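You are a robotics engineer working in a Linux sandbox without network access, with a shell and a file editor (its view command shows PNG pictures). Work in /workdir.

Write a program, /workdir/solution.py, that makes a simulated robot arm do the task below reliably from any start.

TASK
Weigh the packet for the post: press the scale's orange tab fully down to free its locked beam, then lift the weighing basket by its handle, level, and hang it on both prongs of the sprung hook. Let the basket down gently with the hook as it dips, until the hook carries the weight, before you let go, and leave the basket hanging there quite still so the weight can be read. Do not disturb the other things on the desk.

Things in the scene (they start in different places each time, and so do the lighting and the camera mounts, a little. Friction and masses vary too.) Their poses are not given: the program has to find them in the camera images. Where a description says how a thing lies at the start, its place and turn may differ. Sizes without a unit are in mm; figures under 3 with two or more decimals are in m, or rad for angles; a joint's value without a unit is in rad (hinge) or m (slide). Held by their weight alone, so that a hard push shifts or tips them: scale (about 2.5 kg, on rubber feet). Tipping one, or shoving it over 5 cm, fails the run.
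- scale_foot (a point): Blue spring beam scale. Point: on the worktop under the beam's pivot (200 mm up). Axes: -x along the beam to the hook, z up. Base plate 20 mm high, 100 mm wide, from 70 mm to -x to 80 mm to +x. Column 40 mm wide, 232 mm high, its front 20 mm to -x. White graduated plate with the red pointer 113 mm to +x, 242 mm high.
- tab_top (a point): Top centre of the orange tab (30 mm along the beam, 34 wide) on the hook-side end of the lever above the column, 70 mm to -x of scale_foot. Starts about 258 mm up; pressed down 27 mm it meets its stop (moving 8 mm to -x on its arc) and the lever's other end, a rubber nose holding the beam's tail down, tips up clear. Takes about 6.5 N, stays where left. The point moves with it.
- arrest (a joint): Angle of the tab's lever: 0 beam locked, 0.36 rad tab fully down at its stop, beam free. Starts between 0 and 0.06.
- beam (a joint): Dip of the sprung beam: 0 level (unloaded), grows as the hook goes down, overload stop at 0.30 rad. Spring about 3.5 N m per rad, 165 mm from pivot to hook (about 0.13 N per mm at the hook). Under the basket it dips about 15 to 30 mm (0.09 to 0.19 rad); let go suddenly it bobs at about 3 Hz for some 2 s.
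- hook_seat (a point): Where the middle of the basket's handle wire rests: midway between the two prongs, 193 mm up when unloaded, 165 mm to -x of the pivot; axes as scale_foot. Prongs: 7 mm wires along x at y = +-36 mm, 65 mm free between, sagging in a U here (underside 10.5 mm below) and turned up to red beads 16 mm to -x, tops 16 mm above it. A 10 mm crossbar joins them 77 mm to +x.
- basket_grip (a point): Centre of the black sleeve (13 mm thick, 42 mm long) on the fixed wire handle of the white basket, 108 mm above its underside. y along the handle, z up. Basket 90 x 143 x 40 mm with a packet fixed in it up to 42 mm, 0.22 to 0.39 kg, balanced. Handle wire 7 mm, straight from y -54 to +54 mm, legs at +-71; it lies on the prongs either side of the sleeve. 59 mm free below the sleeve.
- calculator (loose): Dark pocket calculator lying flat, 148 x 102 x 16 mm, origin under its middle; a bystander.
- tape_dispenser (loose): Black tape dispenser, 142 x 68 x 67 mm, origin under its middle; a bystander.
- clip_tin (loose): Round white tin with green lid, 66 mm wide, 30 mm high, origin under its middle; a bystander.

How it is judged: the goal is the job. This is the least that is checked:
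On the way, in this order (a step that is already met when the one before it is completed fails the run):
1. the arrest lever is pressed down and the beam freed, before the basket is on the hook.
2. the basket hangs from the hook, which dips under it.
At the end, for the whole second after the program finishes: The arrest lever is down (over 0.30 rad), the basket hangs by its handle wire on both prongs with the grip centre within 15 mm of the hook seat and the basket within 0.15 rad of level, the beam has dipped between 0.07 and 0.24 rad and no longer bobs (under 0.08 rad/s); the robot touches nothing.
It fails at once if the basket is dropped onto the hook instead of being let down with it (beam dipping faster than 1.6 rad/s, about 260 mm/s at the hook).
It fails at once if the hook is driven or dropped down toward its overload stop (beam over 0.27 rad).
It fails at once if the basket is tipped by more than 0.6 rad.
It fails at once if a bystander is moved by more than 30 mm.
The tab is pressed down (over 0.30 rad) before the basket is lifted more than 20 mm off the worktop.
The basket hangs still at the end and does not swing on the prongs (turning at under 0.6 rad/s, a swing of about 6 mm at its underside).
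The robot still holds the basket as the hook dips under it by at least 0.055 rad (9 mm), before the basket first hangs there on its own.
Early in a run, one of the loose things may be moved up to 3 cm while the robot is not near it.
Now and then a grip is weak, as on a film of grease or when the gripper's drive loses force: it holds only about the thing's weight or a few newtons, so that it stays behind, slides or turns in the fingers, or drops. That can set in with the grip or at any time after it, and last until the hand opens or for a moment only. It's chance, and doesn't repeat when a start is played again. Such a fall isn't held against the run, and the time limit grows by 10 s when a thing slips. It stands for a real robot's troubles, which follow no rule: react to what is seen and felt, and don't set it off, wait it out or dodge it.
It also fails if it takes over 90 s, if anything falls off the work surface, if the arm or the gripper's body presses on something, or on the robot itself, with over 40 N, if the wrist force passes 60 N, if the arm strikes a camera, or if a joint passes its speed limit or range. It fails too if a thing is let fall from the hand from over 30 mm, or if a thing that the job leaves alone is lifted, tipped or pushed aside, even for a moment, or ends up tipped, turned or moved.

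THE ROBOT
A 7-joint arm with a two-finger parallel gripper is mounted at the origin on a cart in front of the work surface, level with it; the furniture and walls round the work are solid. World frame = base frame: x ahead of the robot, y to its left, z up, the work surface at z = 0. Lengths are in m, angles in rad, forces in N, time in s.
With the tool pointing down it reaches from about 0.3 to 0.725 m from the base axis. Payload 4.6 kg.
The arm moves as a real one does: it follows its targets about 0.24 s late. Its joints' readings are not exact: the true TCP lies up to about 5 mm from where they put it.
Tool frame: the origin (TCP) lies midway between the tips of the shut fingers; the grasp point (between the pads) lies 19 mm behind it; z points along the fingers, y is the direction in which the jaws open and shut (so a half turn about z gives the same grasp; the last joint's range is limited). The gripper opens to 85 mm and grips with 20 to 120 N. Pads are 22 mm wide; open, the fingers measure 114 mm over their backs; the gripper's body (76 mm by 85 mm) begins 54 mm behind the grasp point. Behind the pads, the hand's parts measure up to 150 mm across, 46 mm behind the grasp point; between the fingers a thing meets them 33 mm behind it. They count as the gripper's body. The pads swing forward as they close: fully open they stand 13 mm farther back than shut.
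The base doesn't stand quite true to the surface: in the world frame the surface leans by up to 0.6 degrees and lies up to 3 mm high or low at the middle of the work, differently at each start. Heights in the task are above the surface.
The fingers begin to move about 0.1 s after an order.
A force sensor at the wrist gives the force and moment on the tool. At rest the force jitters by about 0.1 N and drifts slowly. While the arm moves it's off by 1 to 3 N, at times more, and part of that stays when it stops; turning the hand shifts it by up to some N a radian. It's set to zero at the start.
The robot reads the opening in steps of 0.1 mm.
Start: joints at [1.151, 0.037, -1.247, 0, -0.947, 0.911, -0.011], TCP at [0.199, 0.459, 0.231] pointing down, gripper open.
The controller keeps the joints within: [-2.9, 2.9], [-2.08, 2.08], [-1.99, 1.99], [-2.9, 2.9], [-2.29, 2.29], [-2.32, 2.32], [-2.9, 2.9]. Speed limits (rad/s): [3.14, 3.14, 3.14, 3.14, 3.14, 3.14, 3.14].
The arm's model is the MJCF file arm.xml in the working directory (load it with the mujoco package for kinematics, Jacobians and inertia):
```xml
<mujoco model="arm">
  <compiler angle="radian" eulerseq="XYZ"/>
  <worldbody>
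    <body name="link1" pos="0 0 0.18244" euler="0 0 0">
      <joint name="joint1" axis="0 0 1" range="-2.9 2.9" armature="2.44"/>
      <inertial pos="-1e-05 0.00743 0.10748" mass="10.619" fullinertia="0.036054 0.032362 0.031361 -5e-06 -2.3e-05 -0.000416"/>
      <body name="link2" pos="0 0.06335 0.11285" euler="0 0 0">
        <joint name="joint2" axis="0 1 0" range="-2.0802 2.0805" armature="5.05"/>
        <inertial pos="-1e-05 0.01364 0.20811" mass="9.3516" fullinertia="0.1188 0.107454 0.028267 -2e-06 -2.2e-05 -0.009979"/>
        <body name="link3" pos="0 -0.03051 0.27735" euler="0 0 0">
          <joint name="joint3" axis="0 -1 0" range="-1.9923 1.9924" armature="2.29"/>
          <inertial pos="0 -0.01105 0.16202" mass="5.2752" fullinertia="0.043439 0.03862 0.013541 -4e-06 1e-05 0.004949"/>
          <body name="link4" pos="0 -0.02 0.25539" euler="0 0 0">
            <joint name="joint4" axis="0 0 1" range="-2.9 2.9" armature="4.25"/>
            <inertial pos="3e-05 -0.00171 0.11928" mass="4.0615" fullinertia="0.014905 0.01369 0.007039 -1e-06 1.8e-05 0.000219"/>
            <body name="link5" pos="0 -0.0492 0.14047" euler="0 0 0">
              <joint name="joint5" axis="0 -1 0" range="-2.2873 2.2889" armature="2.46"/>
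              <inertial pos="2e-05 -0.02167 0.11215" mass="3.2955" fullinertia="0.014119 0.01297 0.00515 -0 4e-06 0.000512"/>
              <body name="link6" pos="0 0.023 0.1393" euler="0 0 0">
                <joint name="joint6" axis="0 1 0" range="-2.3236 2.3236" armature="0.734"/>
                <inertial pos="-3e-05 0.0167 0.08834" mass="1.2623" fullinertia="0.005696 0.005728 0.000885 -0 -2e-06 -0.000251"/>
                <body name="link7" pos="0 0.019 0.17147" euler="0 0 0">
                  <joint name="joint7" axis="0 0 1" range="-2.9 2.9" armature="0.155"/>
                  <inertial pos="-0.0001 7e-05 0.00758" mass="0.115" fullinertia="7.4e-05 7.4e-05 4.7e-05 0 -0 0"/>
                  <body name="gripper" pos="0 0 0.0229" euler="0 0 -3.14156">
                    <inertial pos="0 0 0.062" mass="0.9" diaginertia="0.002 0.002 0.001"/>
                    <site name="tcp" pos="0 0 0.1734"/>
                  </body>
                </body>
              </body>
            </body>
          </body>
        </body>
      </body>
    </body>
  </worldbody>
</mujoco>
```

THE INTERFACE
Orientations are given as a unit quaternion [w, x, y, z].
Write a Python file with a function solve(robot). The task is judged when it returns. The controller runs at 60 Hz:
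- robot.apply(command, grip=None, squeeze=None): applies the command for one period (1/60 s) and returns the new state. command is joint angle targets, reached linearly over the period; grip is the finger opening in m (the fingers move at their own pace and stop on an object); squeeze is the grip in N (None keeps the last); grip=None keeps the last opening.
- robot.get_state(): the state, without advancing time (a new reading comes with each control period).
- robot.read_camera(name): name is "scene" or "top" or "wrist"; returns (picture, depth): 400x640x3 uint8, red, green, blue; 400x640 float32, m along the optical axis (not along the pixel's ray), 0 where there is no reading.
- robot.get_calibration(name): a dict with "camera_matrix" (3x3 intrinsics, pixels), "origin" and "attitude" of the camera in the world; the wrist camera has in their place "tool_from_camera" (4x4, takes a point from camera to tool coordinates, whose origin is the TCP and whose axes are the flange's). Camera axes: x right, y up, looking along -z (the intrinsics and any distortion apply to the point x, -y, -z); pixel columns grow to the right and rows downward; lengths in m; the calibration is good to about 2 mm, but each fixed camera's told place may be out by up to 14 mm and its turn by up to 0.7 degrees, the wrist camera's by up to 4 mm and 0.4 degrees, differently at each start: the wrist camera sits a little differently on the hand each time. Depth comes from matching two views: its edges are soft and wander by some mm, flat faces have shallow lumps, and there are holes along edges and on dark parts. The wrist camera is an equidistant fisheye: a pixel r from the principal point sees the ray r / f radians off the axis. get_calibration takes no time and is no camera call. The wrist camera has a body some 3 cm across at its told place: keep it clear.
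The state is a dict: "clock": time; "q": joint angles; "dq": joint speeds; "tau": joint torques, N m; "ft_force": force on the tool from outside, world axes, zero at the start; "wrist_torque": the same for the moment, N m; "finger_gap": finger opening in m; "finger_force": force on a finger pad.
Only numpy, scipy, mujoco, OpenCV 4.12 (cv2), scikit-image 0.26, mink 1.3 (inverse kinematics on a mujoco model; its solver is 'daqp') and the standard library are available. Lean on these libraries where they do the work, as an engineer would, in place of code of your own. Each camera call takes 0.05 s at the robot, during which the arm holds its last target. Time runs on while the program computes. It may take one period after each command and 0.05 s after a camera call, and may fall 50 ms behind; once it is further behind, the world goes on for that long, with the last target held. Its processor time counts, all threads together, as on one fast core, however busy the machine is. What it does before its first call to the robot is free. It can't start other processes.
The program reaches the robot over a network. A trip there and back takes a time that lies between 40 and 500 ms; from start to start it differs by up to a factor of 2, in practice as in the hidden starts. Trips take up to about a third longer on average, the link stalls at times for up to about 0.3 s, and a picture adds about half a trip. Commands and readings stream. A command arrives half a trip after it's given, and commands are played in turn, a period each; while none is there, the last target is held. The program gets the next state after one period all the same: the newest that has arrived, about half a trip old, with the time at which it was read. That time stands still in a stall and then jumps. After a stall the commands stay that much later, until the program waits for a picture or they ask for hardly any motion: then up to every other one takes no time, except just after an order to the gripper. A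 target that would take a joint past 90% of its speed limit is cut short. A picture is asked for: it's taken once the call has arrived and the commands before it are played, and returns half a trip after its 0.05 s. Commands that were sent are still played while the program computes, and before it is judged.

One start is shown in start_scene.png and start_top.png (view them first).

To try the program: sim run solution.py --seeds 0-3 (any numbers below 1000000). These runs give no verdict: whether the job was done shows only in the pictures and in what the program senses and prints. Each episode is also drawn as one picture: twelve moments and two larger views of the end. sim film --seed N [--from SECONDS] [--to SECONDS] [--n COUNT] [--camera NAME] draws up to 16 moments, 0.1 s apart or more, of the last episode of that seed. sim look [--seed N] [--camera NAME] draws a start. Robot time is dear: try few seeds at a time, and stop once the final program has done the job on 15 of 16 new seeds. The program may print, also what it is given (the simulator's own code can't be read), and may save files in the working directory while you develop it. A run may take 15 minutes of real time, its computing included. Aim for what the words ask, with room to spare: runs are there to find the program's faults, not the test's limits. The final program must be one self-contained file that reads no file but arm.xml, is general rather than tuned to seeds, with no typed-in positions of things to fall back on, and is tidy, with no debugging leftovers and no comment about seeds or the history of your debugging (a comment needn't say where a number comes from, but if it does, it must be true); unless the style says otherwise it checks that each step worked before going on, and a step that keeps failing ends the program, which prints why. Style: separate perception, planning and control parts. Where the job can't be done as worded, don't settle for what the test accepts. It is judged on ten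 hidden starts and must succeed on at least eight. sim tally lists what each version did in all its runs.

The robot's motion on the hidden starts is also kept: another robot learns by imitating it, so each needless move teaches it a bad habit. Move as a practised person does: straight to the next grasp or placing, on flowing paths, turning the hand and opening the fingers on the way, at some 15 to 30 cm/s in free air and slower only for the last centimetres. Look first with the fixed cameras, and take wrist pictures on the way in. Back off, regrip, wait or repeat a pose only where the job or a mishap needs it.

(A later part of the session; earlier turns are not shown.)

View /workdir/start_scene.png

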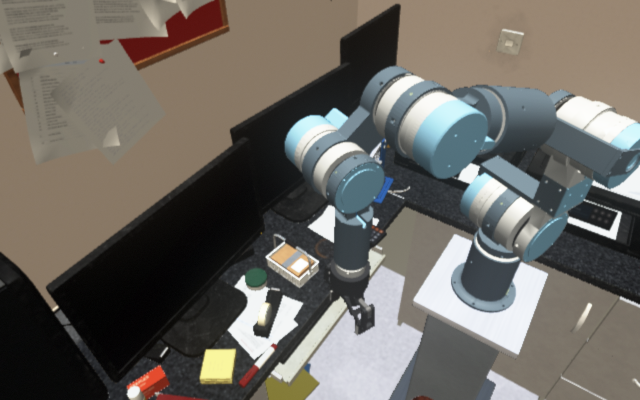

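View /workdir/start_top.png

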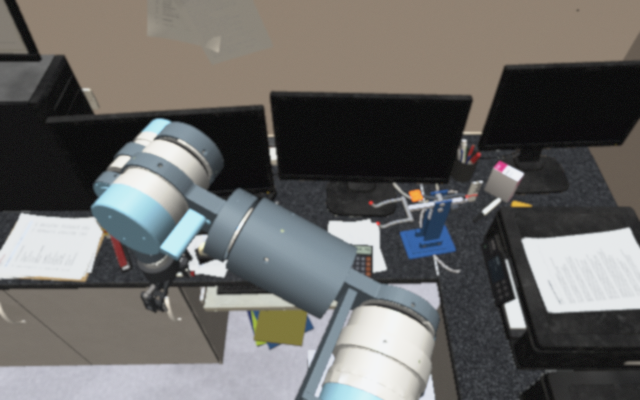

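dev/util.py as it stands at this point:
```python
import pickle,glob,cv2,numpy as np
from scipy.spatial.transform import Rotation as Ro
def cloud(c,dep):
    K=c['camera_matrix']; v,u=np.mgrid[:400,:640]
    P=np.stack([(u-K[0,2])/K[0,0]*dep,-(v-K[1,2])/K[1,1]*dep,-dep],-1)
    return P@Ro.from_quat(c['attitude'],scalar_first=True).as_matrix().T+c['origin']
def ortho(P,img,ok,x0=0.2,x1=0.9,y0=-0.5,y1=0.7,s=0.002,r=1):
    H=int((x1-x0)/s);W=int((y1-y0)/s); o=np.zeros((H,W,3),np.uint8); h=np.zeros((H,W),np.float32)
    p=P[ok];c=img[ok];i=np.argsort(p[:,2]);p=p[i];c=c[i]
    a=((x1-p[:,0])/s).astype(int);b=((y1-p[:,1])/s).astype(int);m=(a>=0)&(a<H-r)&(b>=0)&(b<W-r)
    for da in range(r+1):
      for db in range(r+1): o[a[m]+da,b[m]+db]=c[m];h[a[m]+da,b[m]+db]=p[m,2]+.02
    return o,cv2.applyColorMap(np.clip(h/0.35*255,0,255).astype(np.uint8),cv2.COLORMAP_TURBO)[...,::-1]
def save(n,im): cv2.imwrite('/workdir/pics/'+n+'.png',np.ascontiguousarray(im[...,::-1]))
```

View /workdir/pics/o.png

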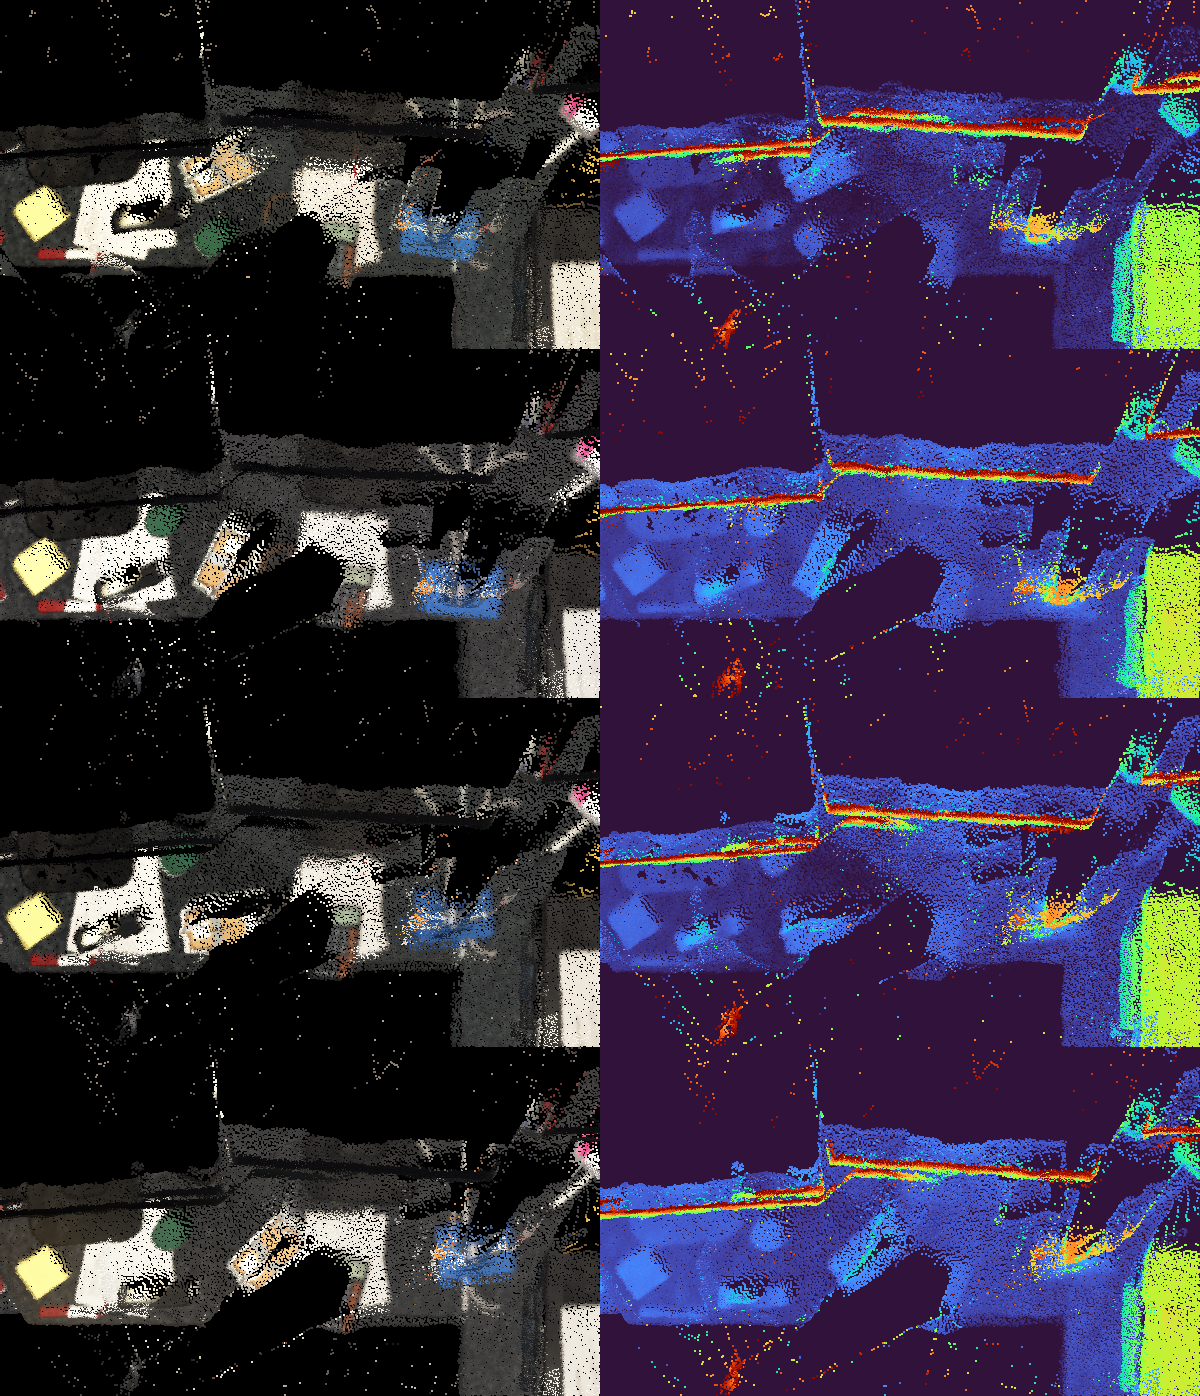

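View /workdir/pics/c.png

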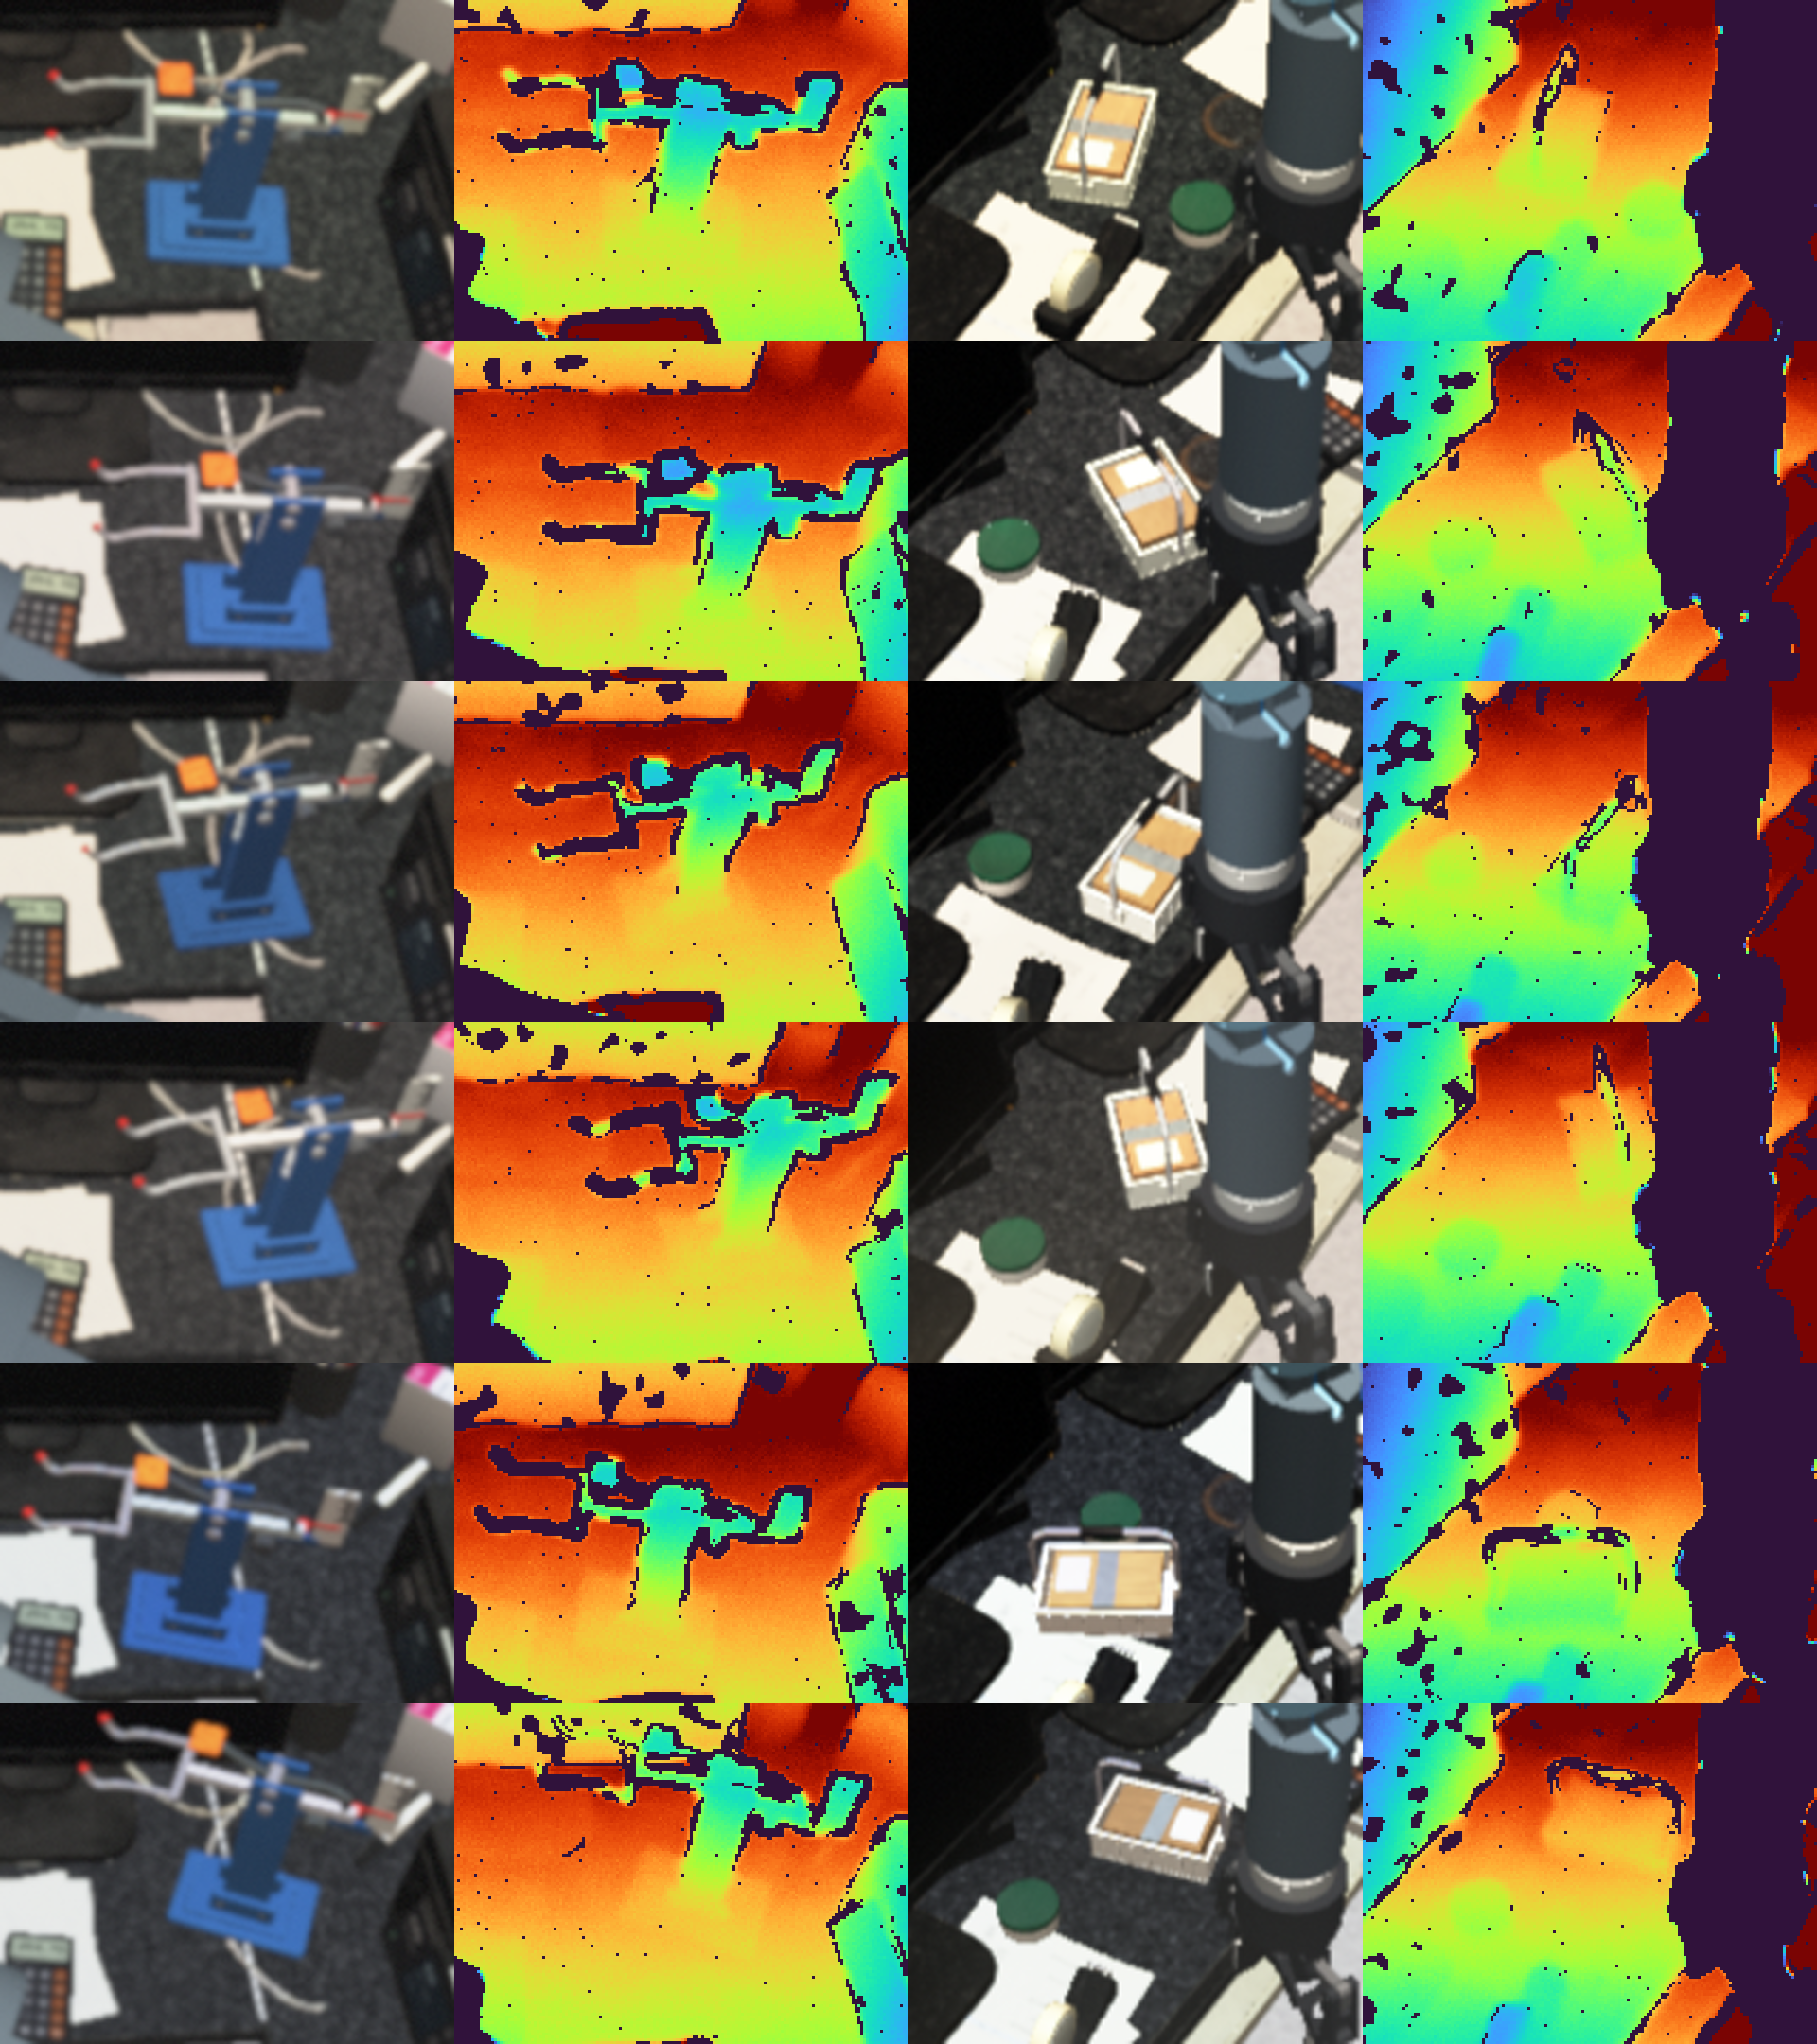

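```bash
cd /workdir/dev; cat > v2.py <<'E'
from util import *
import mujoco
m=mujoco.MjModel.from_xml_path('../arm.xml');dd=mujoco.MjData(m);dd.qpos[:]=[1.151, 0.037, -1.247, 0, -0.947, 0.911, -0.011];mujoco.mj_forward(m,dd)
print(dd.xpos.round(3),dd.site_xmat.reshape(3,3).round(2))
for f in sorted(glob.glob('../data/start_*')):
    d=pickle.load(open(f,'rb'))
    for n in('scene','top'):
        c,im,dep=d[n];P=cloud(c,dep)[dep>0]
        s=''
        for y in (.5,.4,.32,.25,.15,0,-.15,-.25):
            p=P[(abs(P[:,1]-y)<.02)&(P[:,0]>.58)&(P[:,0]<.72)&(P[:,2]>.15)&(P[:,2]<.6)]
            s+=' | %.2f: '%y+('%.3f %.3f'%(np.median(p[:,0]),np.percentile(p[:,2],98)) if len(p)>20 else '-')
        print(n[:3],s)
E
python v2.py; for s in 10 11 12 13 14 15 16 17 18 19 20 21; do sim look --seed $s >/dev/null;  sim look --seed $s --camera top >/dev/null; done; python -c "
import cv2,numpy as np
r=[np.hstack([cv2.imread('../pics/look_%d.png'%(5+2*i))[190:330,200:400],cv2.imread('../pics/look_%d.png'%(6+2*i))[150:290,320:520]]) for i in range(12)]
cv2.imwrite('../pics/c.png',cv2.resize(np.vstack([np.hstack(r[i*3:i*3+3]) for i in range(4)]),None,fx=1.5,fy=1.5))"
```

View /workdir/pics/c.png

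```text
[[ 0.     0.     0.   ]
 [ 0.     0.     0.182]
 [-0.058  0.026  0.295]
 [-0.026  0.023  0.572]
 [ 0.092  0.238  0.645]
 [ 0.192  0.341  0.684]
 [ 0.216  0.451  0.599]
 [ 0.199  0.459  0.428]
 [ 0.199  0.459  0.405]] [[ 0.4   0.92 -0.  ]
 [ 0.92 -0.4  -0.  ]
 [-0.   -0.   -1.  ]]
sce  | 0.50: 0.607 0.423 | 0.40: 0.612 0.420 | 0.32: 0.617 0.420 | 0.25: 0.641 0.413 | 0.15: 0.680 0.410 | 0.00: 0.678 0.409 | -0.15: 0.667 0.408 | -0.25: 0.661 0.407
top  | 0.50: 0.592 0.430 | 0.40: 0.596 0.426 | 0.32: 0.602 0.425 | 0.25: 0.666 0.419 | 0.15: 0.661 0.419 | 0.00: 0.651 0.418 | -0.15: 0.646 0.414 | -0.25: 0.639 0.414
sce  | 0.50: 0.592 0.438 | 0.40: 0.600 0.435 | 0.32: 0.606 0.436 | 0.25: 0.670 0.429 | 0.15: 0.665 0.427 | 0.00: 0.660 0.430 | -0.15: 0.653 0.429 | -0.25: 0.647 0.427
top  | 0.50: 0.592 0.436 | 0.40: 0.599 0.435 | 0.32: 0.604 0.434 | 0.25: 0.614 0.433 | 0.15: 0.665 0.427 | 0.00: 0.657 0.429 | -0.15: 0.651 0.430 | -0.25: 0.644 0.429
sce  | 0.50: 0.588 0.428 | 0.40: 0.592 0.425 | 0.32: 0.599 0.424 | 0.25: 0.656 0.414 | 0.15: 0.657 0.411 | 0.00: 0.656 0.411 | -0.15: 0.645 0.405 | -0.25: 0.642 0.404
top  | 0.50: 0.608 0.451 | 0.40: 0.612 0.446 | 0.32: 0.619 0.449 | 0.25: 0.677 0.439 | 0.15: 0.679 0.437 | 0.00: 0.670 0.436 | -0.15: 0.663 0.432 | -0.25: 0.654 0.436
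sce  | 0.50: 0.584 0.438 | 0.40: 0.589 0.436 | 0.32: 0.594 0.434 | 0.25: 0.602 0.429 | 0.15: 0.654 0.425 | 0.00: 0.650 0.423 | -0.15: 0.642 0.419 | -0.25: 0.637 0.415
top  | 0.50: 0.607 0.447 | 0.40: 0.610 0.441 | 0.32: 0.614 0.441 | 0.25: 0.624 0.440 | 0.15: 0.673 0.433 | 0.00: 0.665 0.430 | -0.15: 0.654 0.431 | -0.25: 0.648 0.430
sce  | 0.50: 0.598 0.438 | 0.40: 0.605 0.439 | 0.32: 0.613 0.437 | 0.25: 0.631 0.431 | 0.15: 0.674 0.426 | 0.00: 0.671 0.428 | -0.15: 0.663 0.427 | -0.25: 0.659 0.424
top  | 0.50: 0.599 0.429 | 0.40: 0.604 0.430 | 0.32: 0.609 0.427 | 0.25: 0.614 0.424 | 0.15: 0.670 0.417 | 0.00: 0.659 0.418 | -0.15: 0.650 0.416 | -0.25: 0.645 0.415
sce  | 0.50: 0.590 0.436 | 0.40: 0.597 0.437 | 0.32: 0.604 0.436 | 0.25: 0.628 0.427 | 0.15: 0.666 0.426 | 0.00: 0.660 0.427 | -0.15: 0.653 0.432 | -0.25: 0.649 0.429
top  | 0.50: 0.595 0.425 | 0.40: 0.599 0.422 | 0.32: 0.603 0.422 | 0.25: 0.664 0.413 | 0.15: 0.662 0.415 | 0.00: 0.650 0.412 | -0.15: 0.642 0.415 | -0.25: 0.636 0.414
[ WARN:0@0.018] global loadsave.cpp:275 findDecoder imread_('../pics/look_5.png'): can't open/read file: check file path/integrity
Traceback (most recent call last):
  File "<string>", line 3, in <module>
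    r=[np.hstack([cv2.imread('../pics/look_%d.png'%(5+2*i))[190:330,200:400],cv2.imread('../pics/look_%d.png'%(6+2*i))[150:290,320:520]]) for i in range(12)]
                  ~~~~~~~~~~~~~~~~~~~~~~~~~~~~~~~~~~~~~~~~~^^^^^^^^^^^^^^^^^
TypeError: 'NoneType' object is not subscriptable
```

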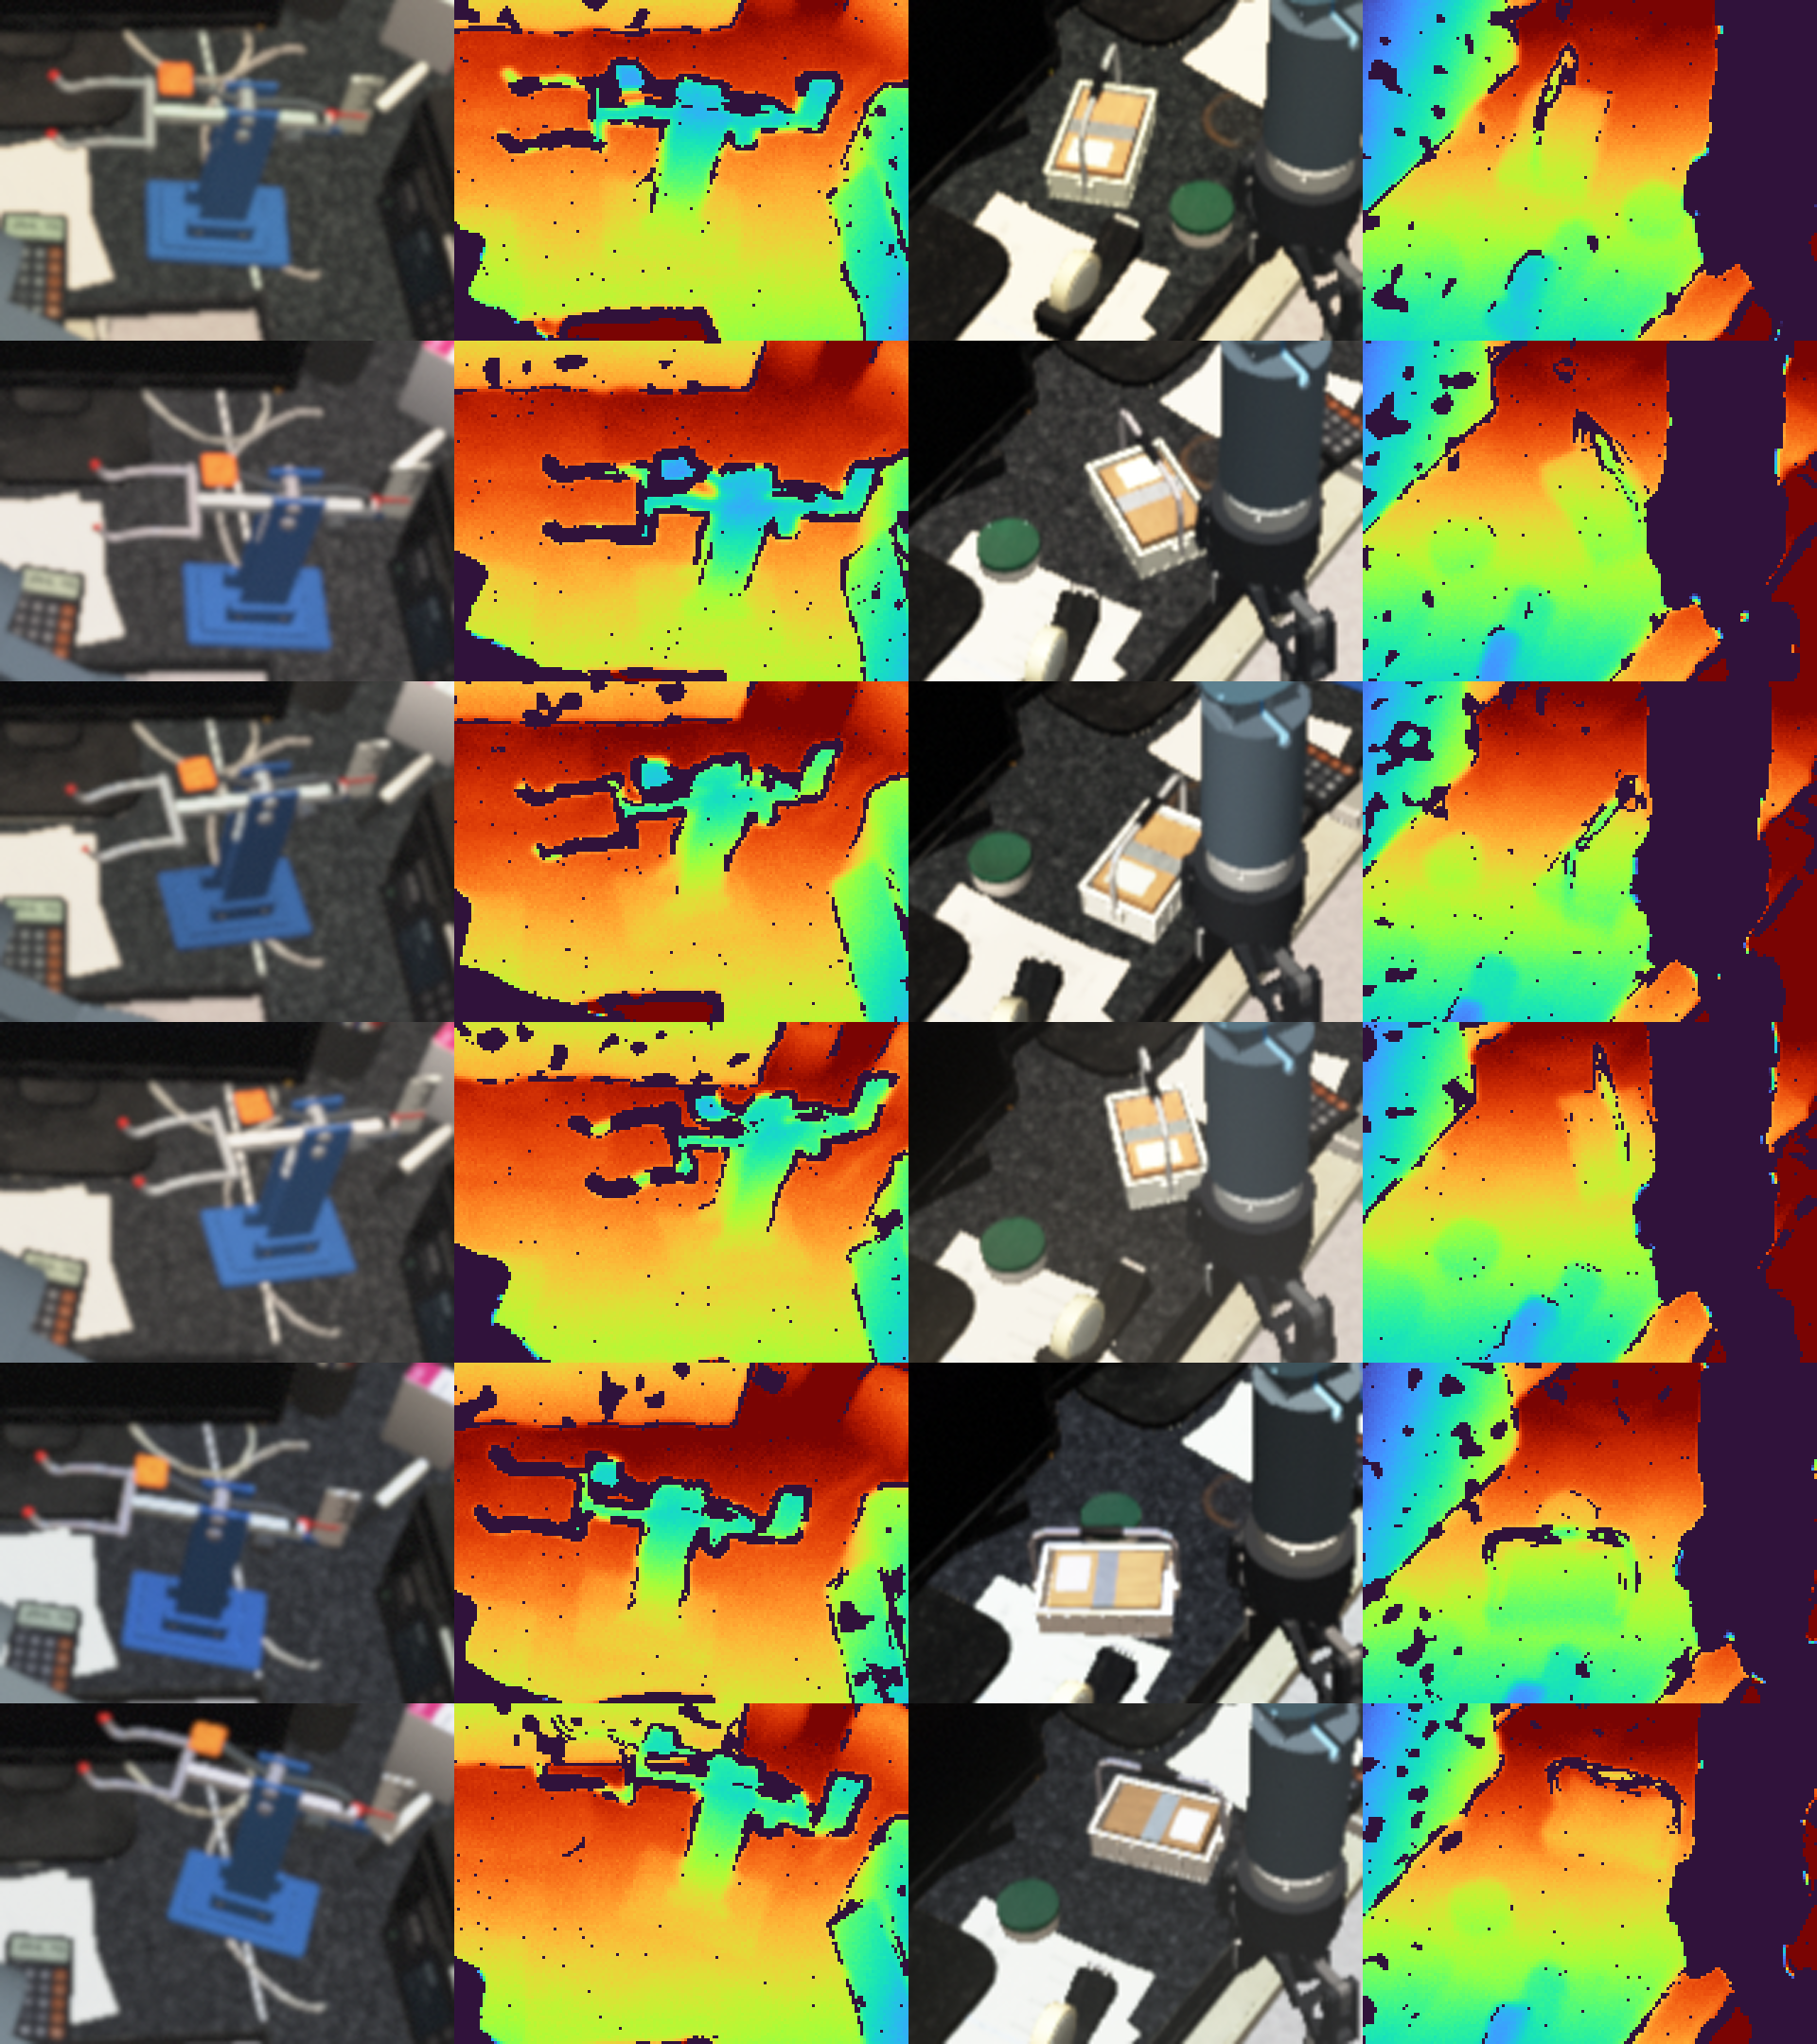

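```bash
cd /workdir/dev; ls ../pics;  python -c "
import cv2,numpy as np,glob,re
f=sorted(glob.glob('../pics/look_*'),key=lambda s:int(re.findall(r'\d+',s)[0]))[-24:]
r=[np.hstack([cv2.imread(f[2*i])[190:330,200:400],cv2.imread(f[2*i+1])[150:290,320:520]]) for i in range(len(f)//2)]
cv2.imwrite('../pics/c.png',cv2.resize(np.vstack([np.hstack(r[i*3:i*3+3]) for i in range(len(r)//3)]),None,fx=1.5,fy=1.5))"
```

View /workdir/pics/c.png

```text
c.png
look_1.png
look_2.png
look_3.png
look_4.png
o.png
Traceback (most recent call last):
  File "<string>", line 5, in <module>
    cv2.imwrite('../pics/c.png',cv2.resize(np.vstack([np.hstack(r[i*3:i*3+3]) for i in range(len(r)//3)]),None,fx=1.5,fy=1.5))
                                           ~~~~~~~~~^^^^^^^^^^^^^^^^^^^^^^^^^^^^^^^^^^^^^^^^^^^^^^^^^^^^^
ValueError: need at least one array to concatenate
```

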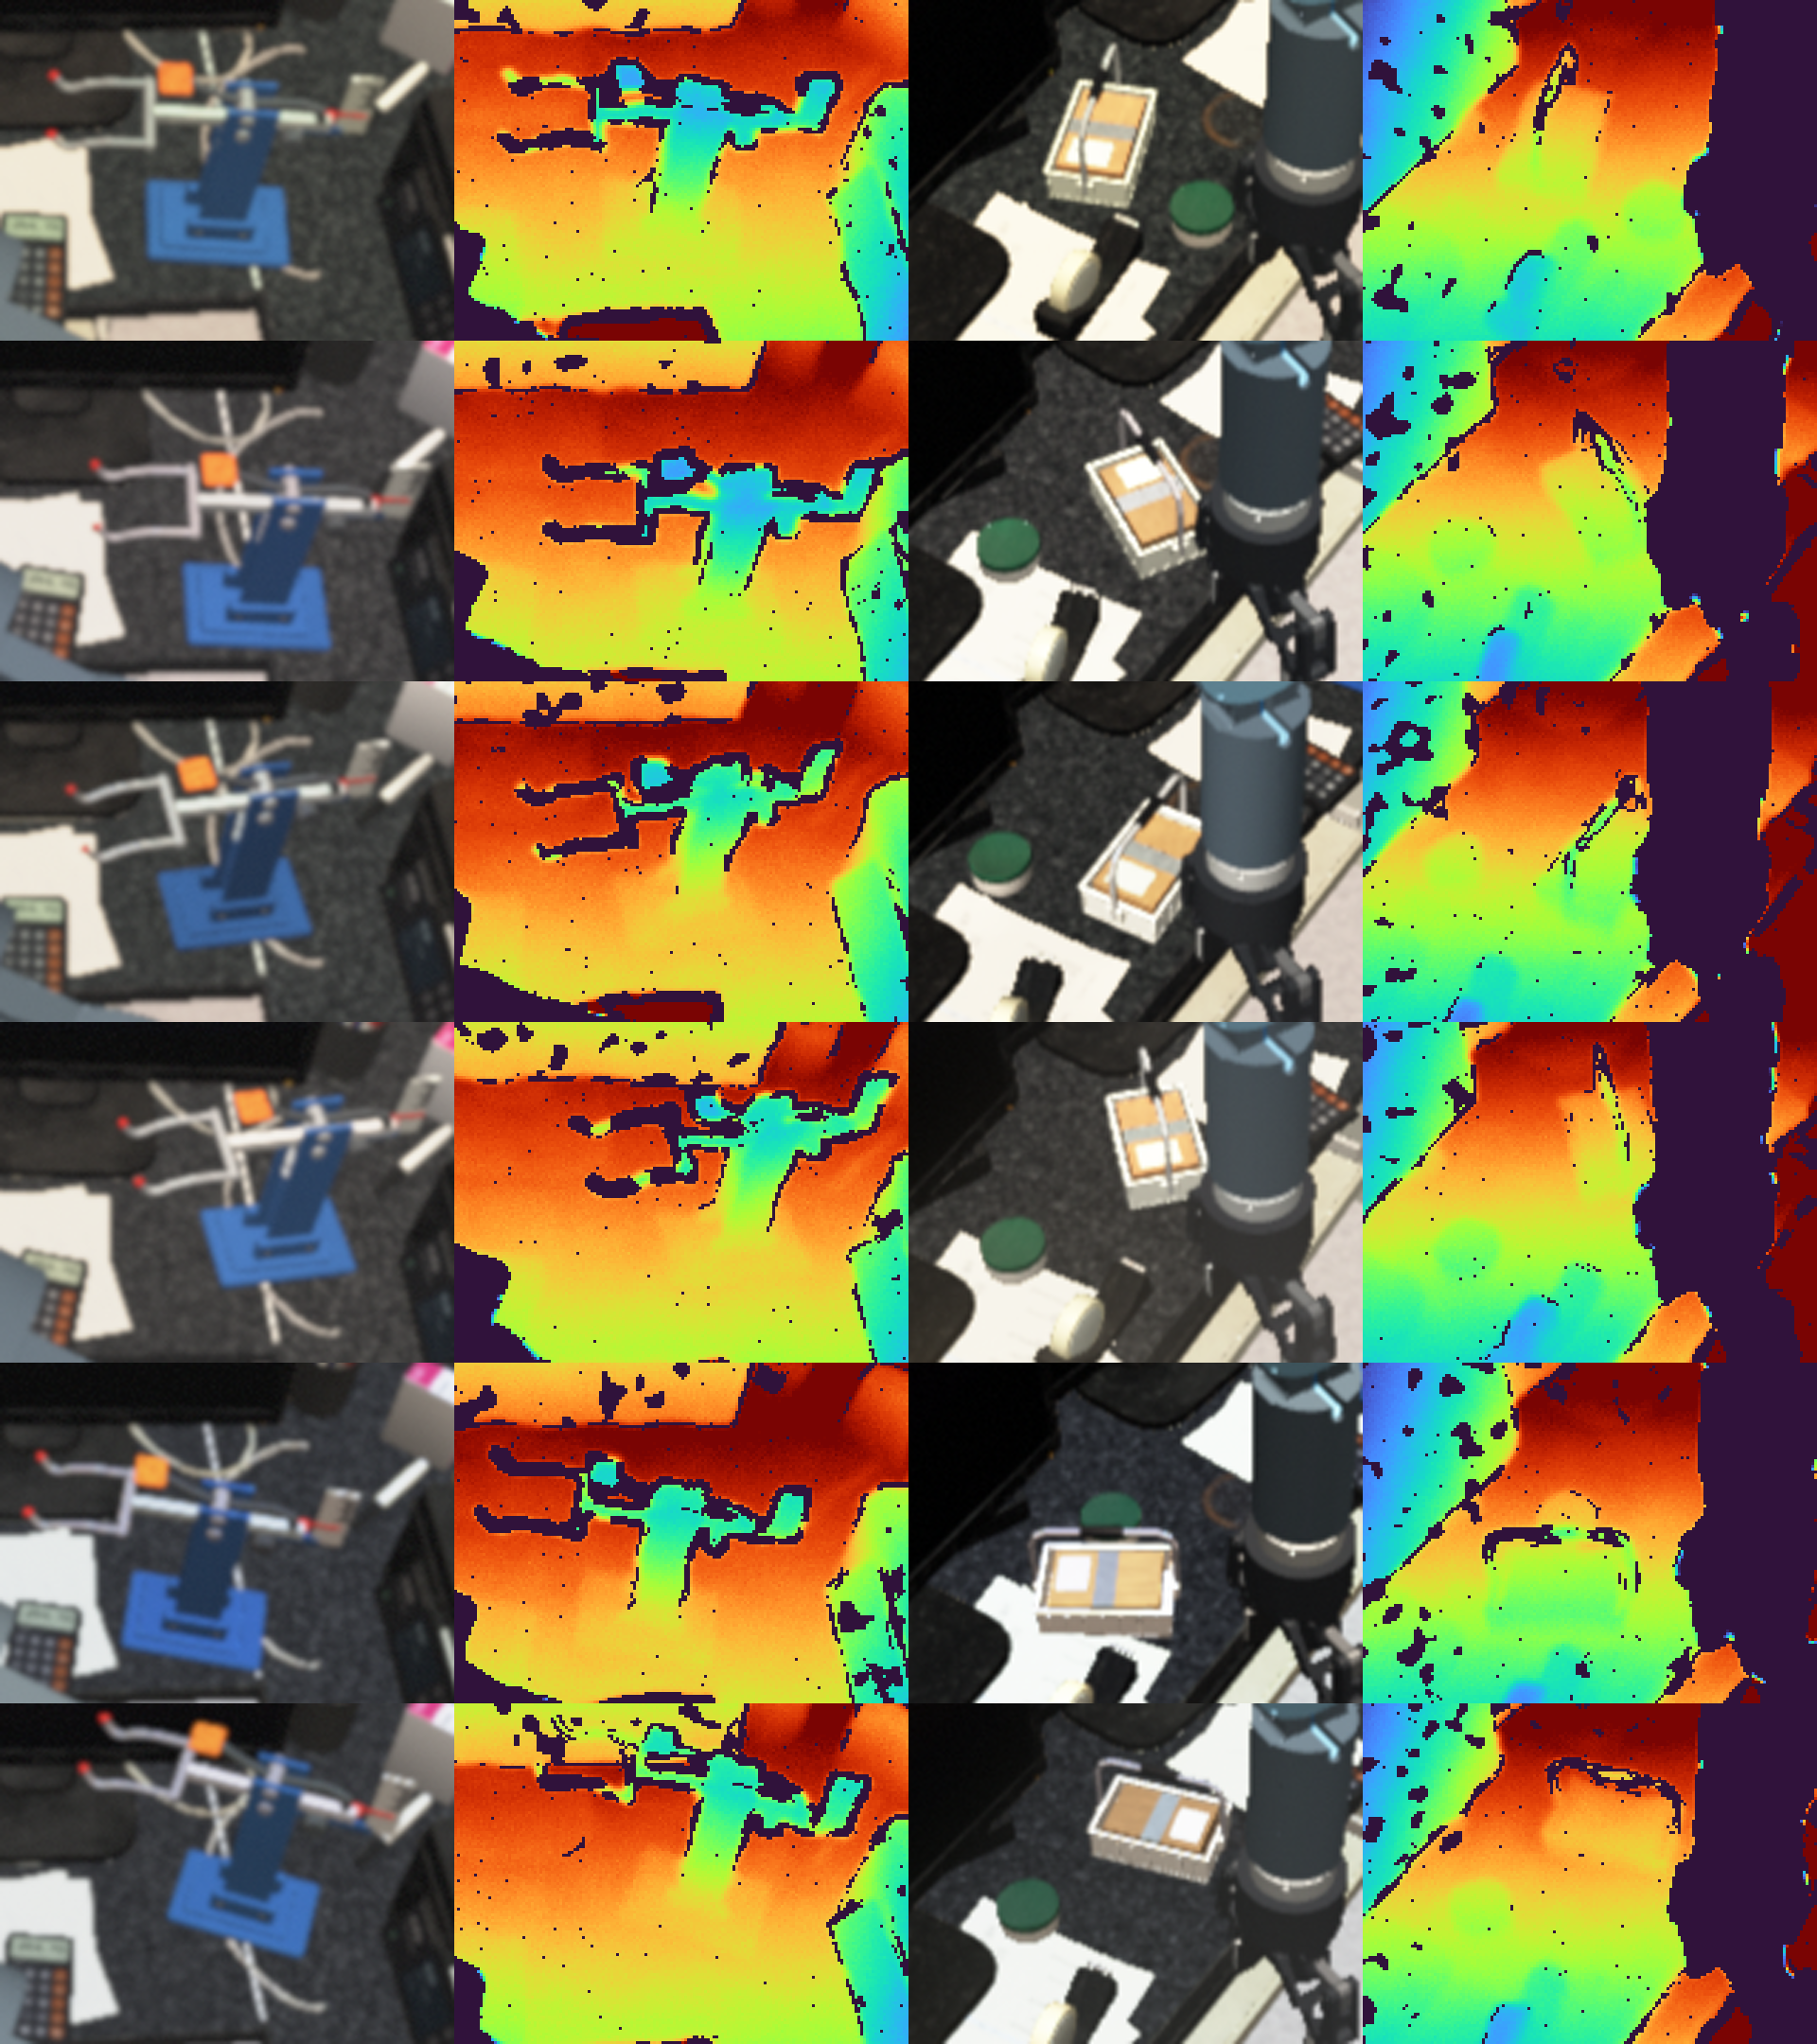

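```bash
cd /workdir; ls dev dev/pics; sim look --seed 10
```

```text
dev:
grab.py
pics
util.py
v1.py
v2.py

dev/pics:
look_10.png
look_11.png
look_12.png
look_13.png
look_14.png
look_15.png
look_16.png
look_17.png
look_18.png
look_19.png
look_20.png
look_21.png
look_22.png
look_23.png
look_24.png
look_25.png
look_26.png
look_27.png
look_28.png
look_5.png
look_6.png
look_7.png
look_8.png
look_9.png
picture: /workdir/pics/look_29.png
```

```bash
cd /workdir/dev; python -c "
import cv2,numpy as np
r=[np.hstack([cv2.imread('pics/look_%d.png'%(5+2*i))[190:330,200:400],cv2.imread('pics/look_%d.png'%(6+2*i))[150:290,320:520]]) for i in range(12)]
cv2.imwrite('../pics/c2.png',cv2.resize(np.vstack([np.hstack(r[i*3:i*3+3]) for i in range(4)]),None,fx=1.5,fy=1.5))"
```

View /workdir/pics/c2.png

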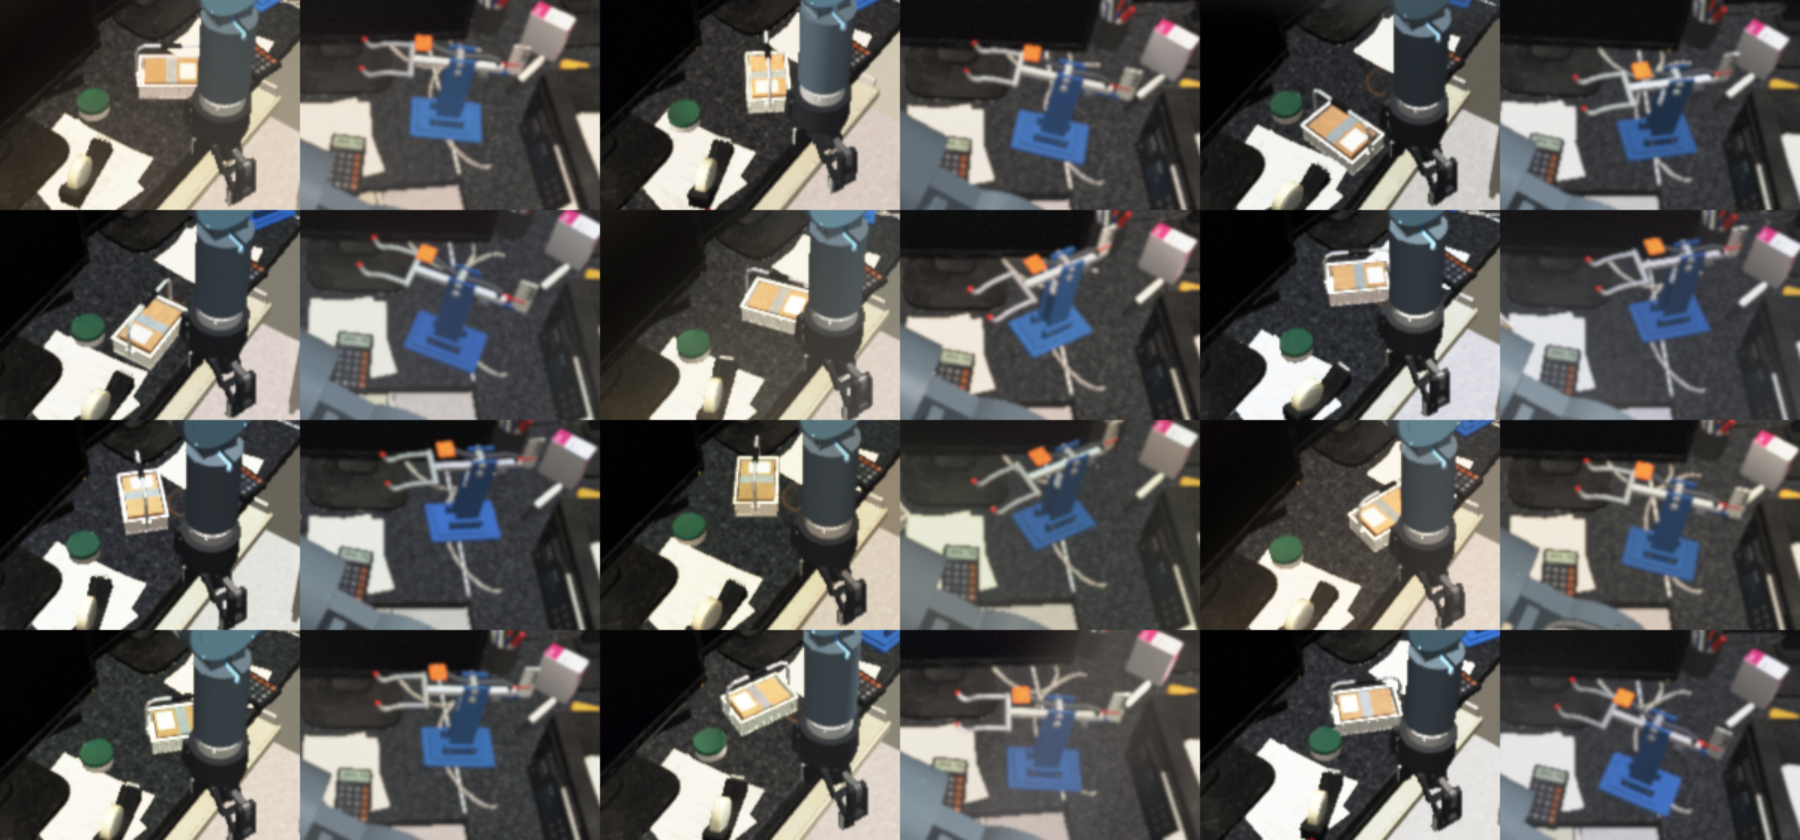

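```bash
cd /workdir; rm -r dev/pics; cat > dev/scout.py <<'E'
import pickle, time, glob
import numpy as np, mujoco, mink, cv2
from scipy.spatial.transform import Rotation as Ro
m=mujoco.MjModel.from_xml_path('arm.xml')
def cloud(c,dep):
    K=c['camera_matrix']; v,u=np.mgrid[:400,:640]
    P=np.stack([(u-K[0,2])/K[0,0]*dep,-(v-K[1,2])/K[1,1]*dep,-dep],-1)
    return P@Ro.from_quat(c['attitude'],scalar_first=True).as_matrix().T+c['origin']
def down(yaw): return Ro.from_euler('z',yaw).as_matrix()@np.diag([1,-1,-1.])
def solve(robot):
    s=robot.get_state(); cfg=mink.Configuration(m); cfg.update(s['q'])
    ft=mink.FrameTask('tcp','site',1.,0.5); pt=mink.PostureTask(m,np.array([0,1,1,3,1,1,0])*3e-3); pt.set_target(s['q'])
    T=cfg.get_transform_frame_to_world('tcp','site'); cur=np.r_[T.translation(),np.arctan2(*T.rotation().as_matrix()[[1,0],0])]
    log=[];pics=[]
    def pic(n):
        a=robot.get_state(); r=robot.read_camera(n); pics.append((n,robot.get_calibration(n),*r,a,robot.get_state())); return cloud(pics[-1][1],r[1]) if n!='wrist' else None, r[0]
    def step(x,g=None):
        ft.set_target(mink.SE3.from_rotation_and_translation(mink.SO3.from_matrix(down(x[3])),x[:3]))
        for _ in range(2): cfg.integrate_inplace(mink.solve_ik(cfg,[ft,pt],1.,'daqp',damping=1e-8),1.)
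        log.append((cfg.q.copy(),x.copy(),robot.apply(cfg.q,grip=g)))
    def go(x,T,g=None,hold=.6):
        nonlocal cur
        x=np.array(x)
        for t in np.linspace(0,1,int(T*60)): step(cur+(x-cur)*(10*t**3-15*t**4+6*t**5),g)
        for _ in range(int(hold*60)): step(x)
        cur=x
    pic('wrist');pic('scene')
    P,im=pic('top'); h=cv2.cvtColor(im,cv2.COLOR_RGB2HSV)
    k=(h[...,0]>5)&(h[...,0]<22)&(h[...,1]>150)&(h[...,2]>150)&(abs(P[...,2]-.25)<.05)&(P[...,0]<.6)
    tab=np.median(P[k],0);print(tab,k.sum())
    go([.38,.1,.34,.3],1.8,0.,0); go([tab[0],tab[1]+.02,.34,0],1.5); pic('wrist'); pic('scene')
    P,im=pic('top'); h=cv2.cvtColor(im,cv2.COLOR_RGB2HSV)
    k=(h[...,0]>8)&(h[...,0]<24)&(h[...,1]>70)&(h[...,2]>130)&(abs(P[...,2]-.04)<.025)&(P[...,0]<.65)&(P[...,0]>.4)&(abs(P[...,1]-.22)<.16)
    b=np.median(P[k],0);print(b,k.sum())
    go([tab[0],tab[1]+.09,.28,0],1.,.04);pic('wrist')
    go([min(b[0],.49),b[1]-.03,.21,-1.57],2.5);pic('wrist')
    pickle.dump((log,pics),open('/workdir/data/scout_%.3f.pkl'%b[0],'wb'))
E
sim run dev/scout.py --seeds 0-2; ls data pics
```

```text
seed 0: ran (11.86 s, 0.07 s of it while the program computed)
  peaks (forces smoothed over 0.04 s; joint_speed as a share of its limit): {'wrist_N': 0.71, 'joint_speed': 0.5}
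  printed:
    [ 0.48924873 -0.17824221  0.25719789] 72
    [0.4749179 0.2097034 0.0522287] 56
seed 1: ran (11.87 s, 0.07 s of it while the program computed)
  peaks (forces smoothed over 0.04 s; joint_speed as a share of its limit): {'wrist_N': 0.7, 'joint_speed': 0.47}
  printed:
    [ 0.45082889 -0.10461807  0.24575153] 64
    [0.53660298 0.2415595  0.0350401 ] 490
seed 2: ran (12.22 s, 0.11 s of it while the program computed)
  peaks (forces smoothed over 0.04 s; joint_speed as a share of its limit): {'wrist_N': 0.71, 'joint_speed': 0.51}
  printed:
    [ 0.45840797 -0.13536479  0.26040999] 70
    [0.44423677 0.2723122  0.0533896 ] 161
seed 0 drawn, picture: /workdir/pics/film_9_0.png
seed 1 drawn, picture: /workdir/pics/film_9_1.png
seed 2 drawn, picture: /workdir/pics/film_9_2.png
3 run
data:
scout_0.444.pkl
scout_0.475.pkl
scout_0.537.pkl
start_0_37480.pkl
start_1_37499.pkl
start_2_37562.pkl
start_3_38597.pkl
start_4_45116.pkl
start_5_45218.pkl

pics:
c.png
c2.png
film_9_0.png
film_9_1.png
film_9_2.png
look_1.png
look_2.png
look_29.png
look_3.png
look_4.png
o.png
```

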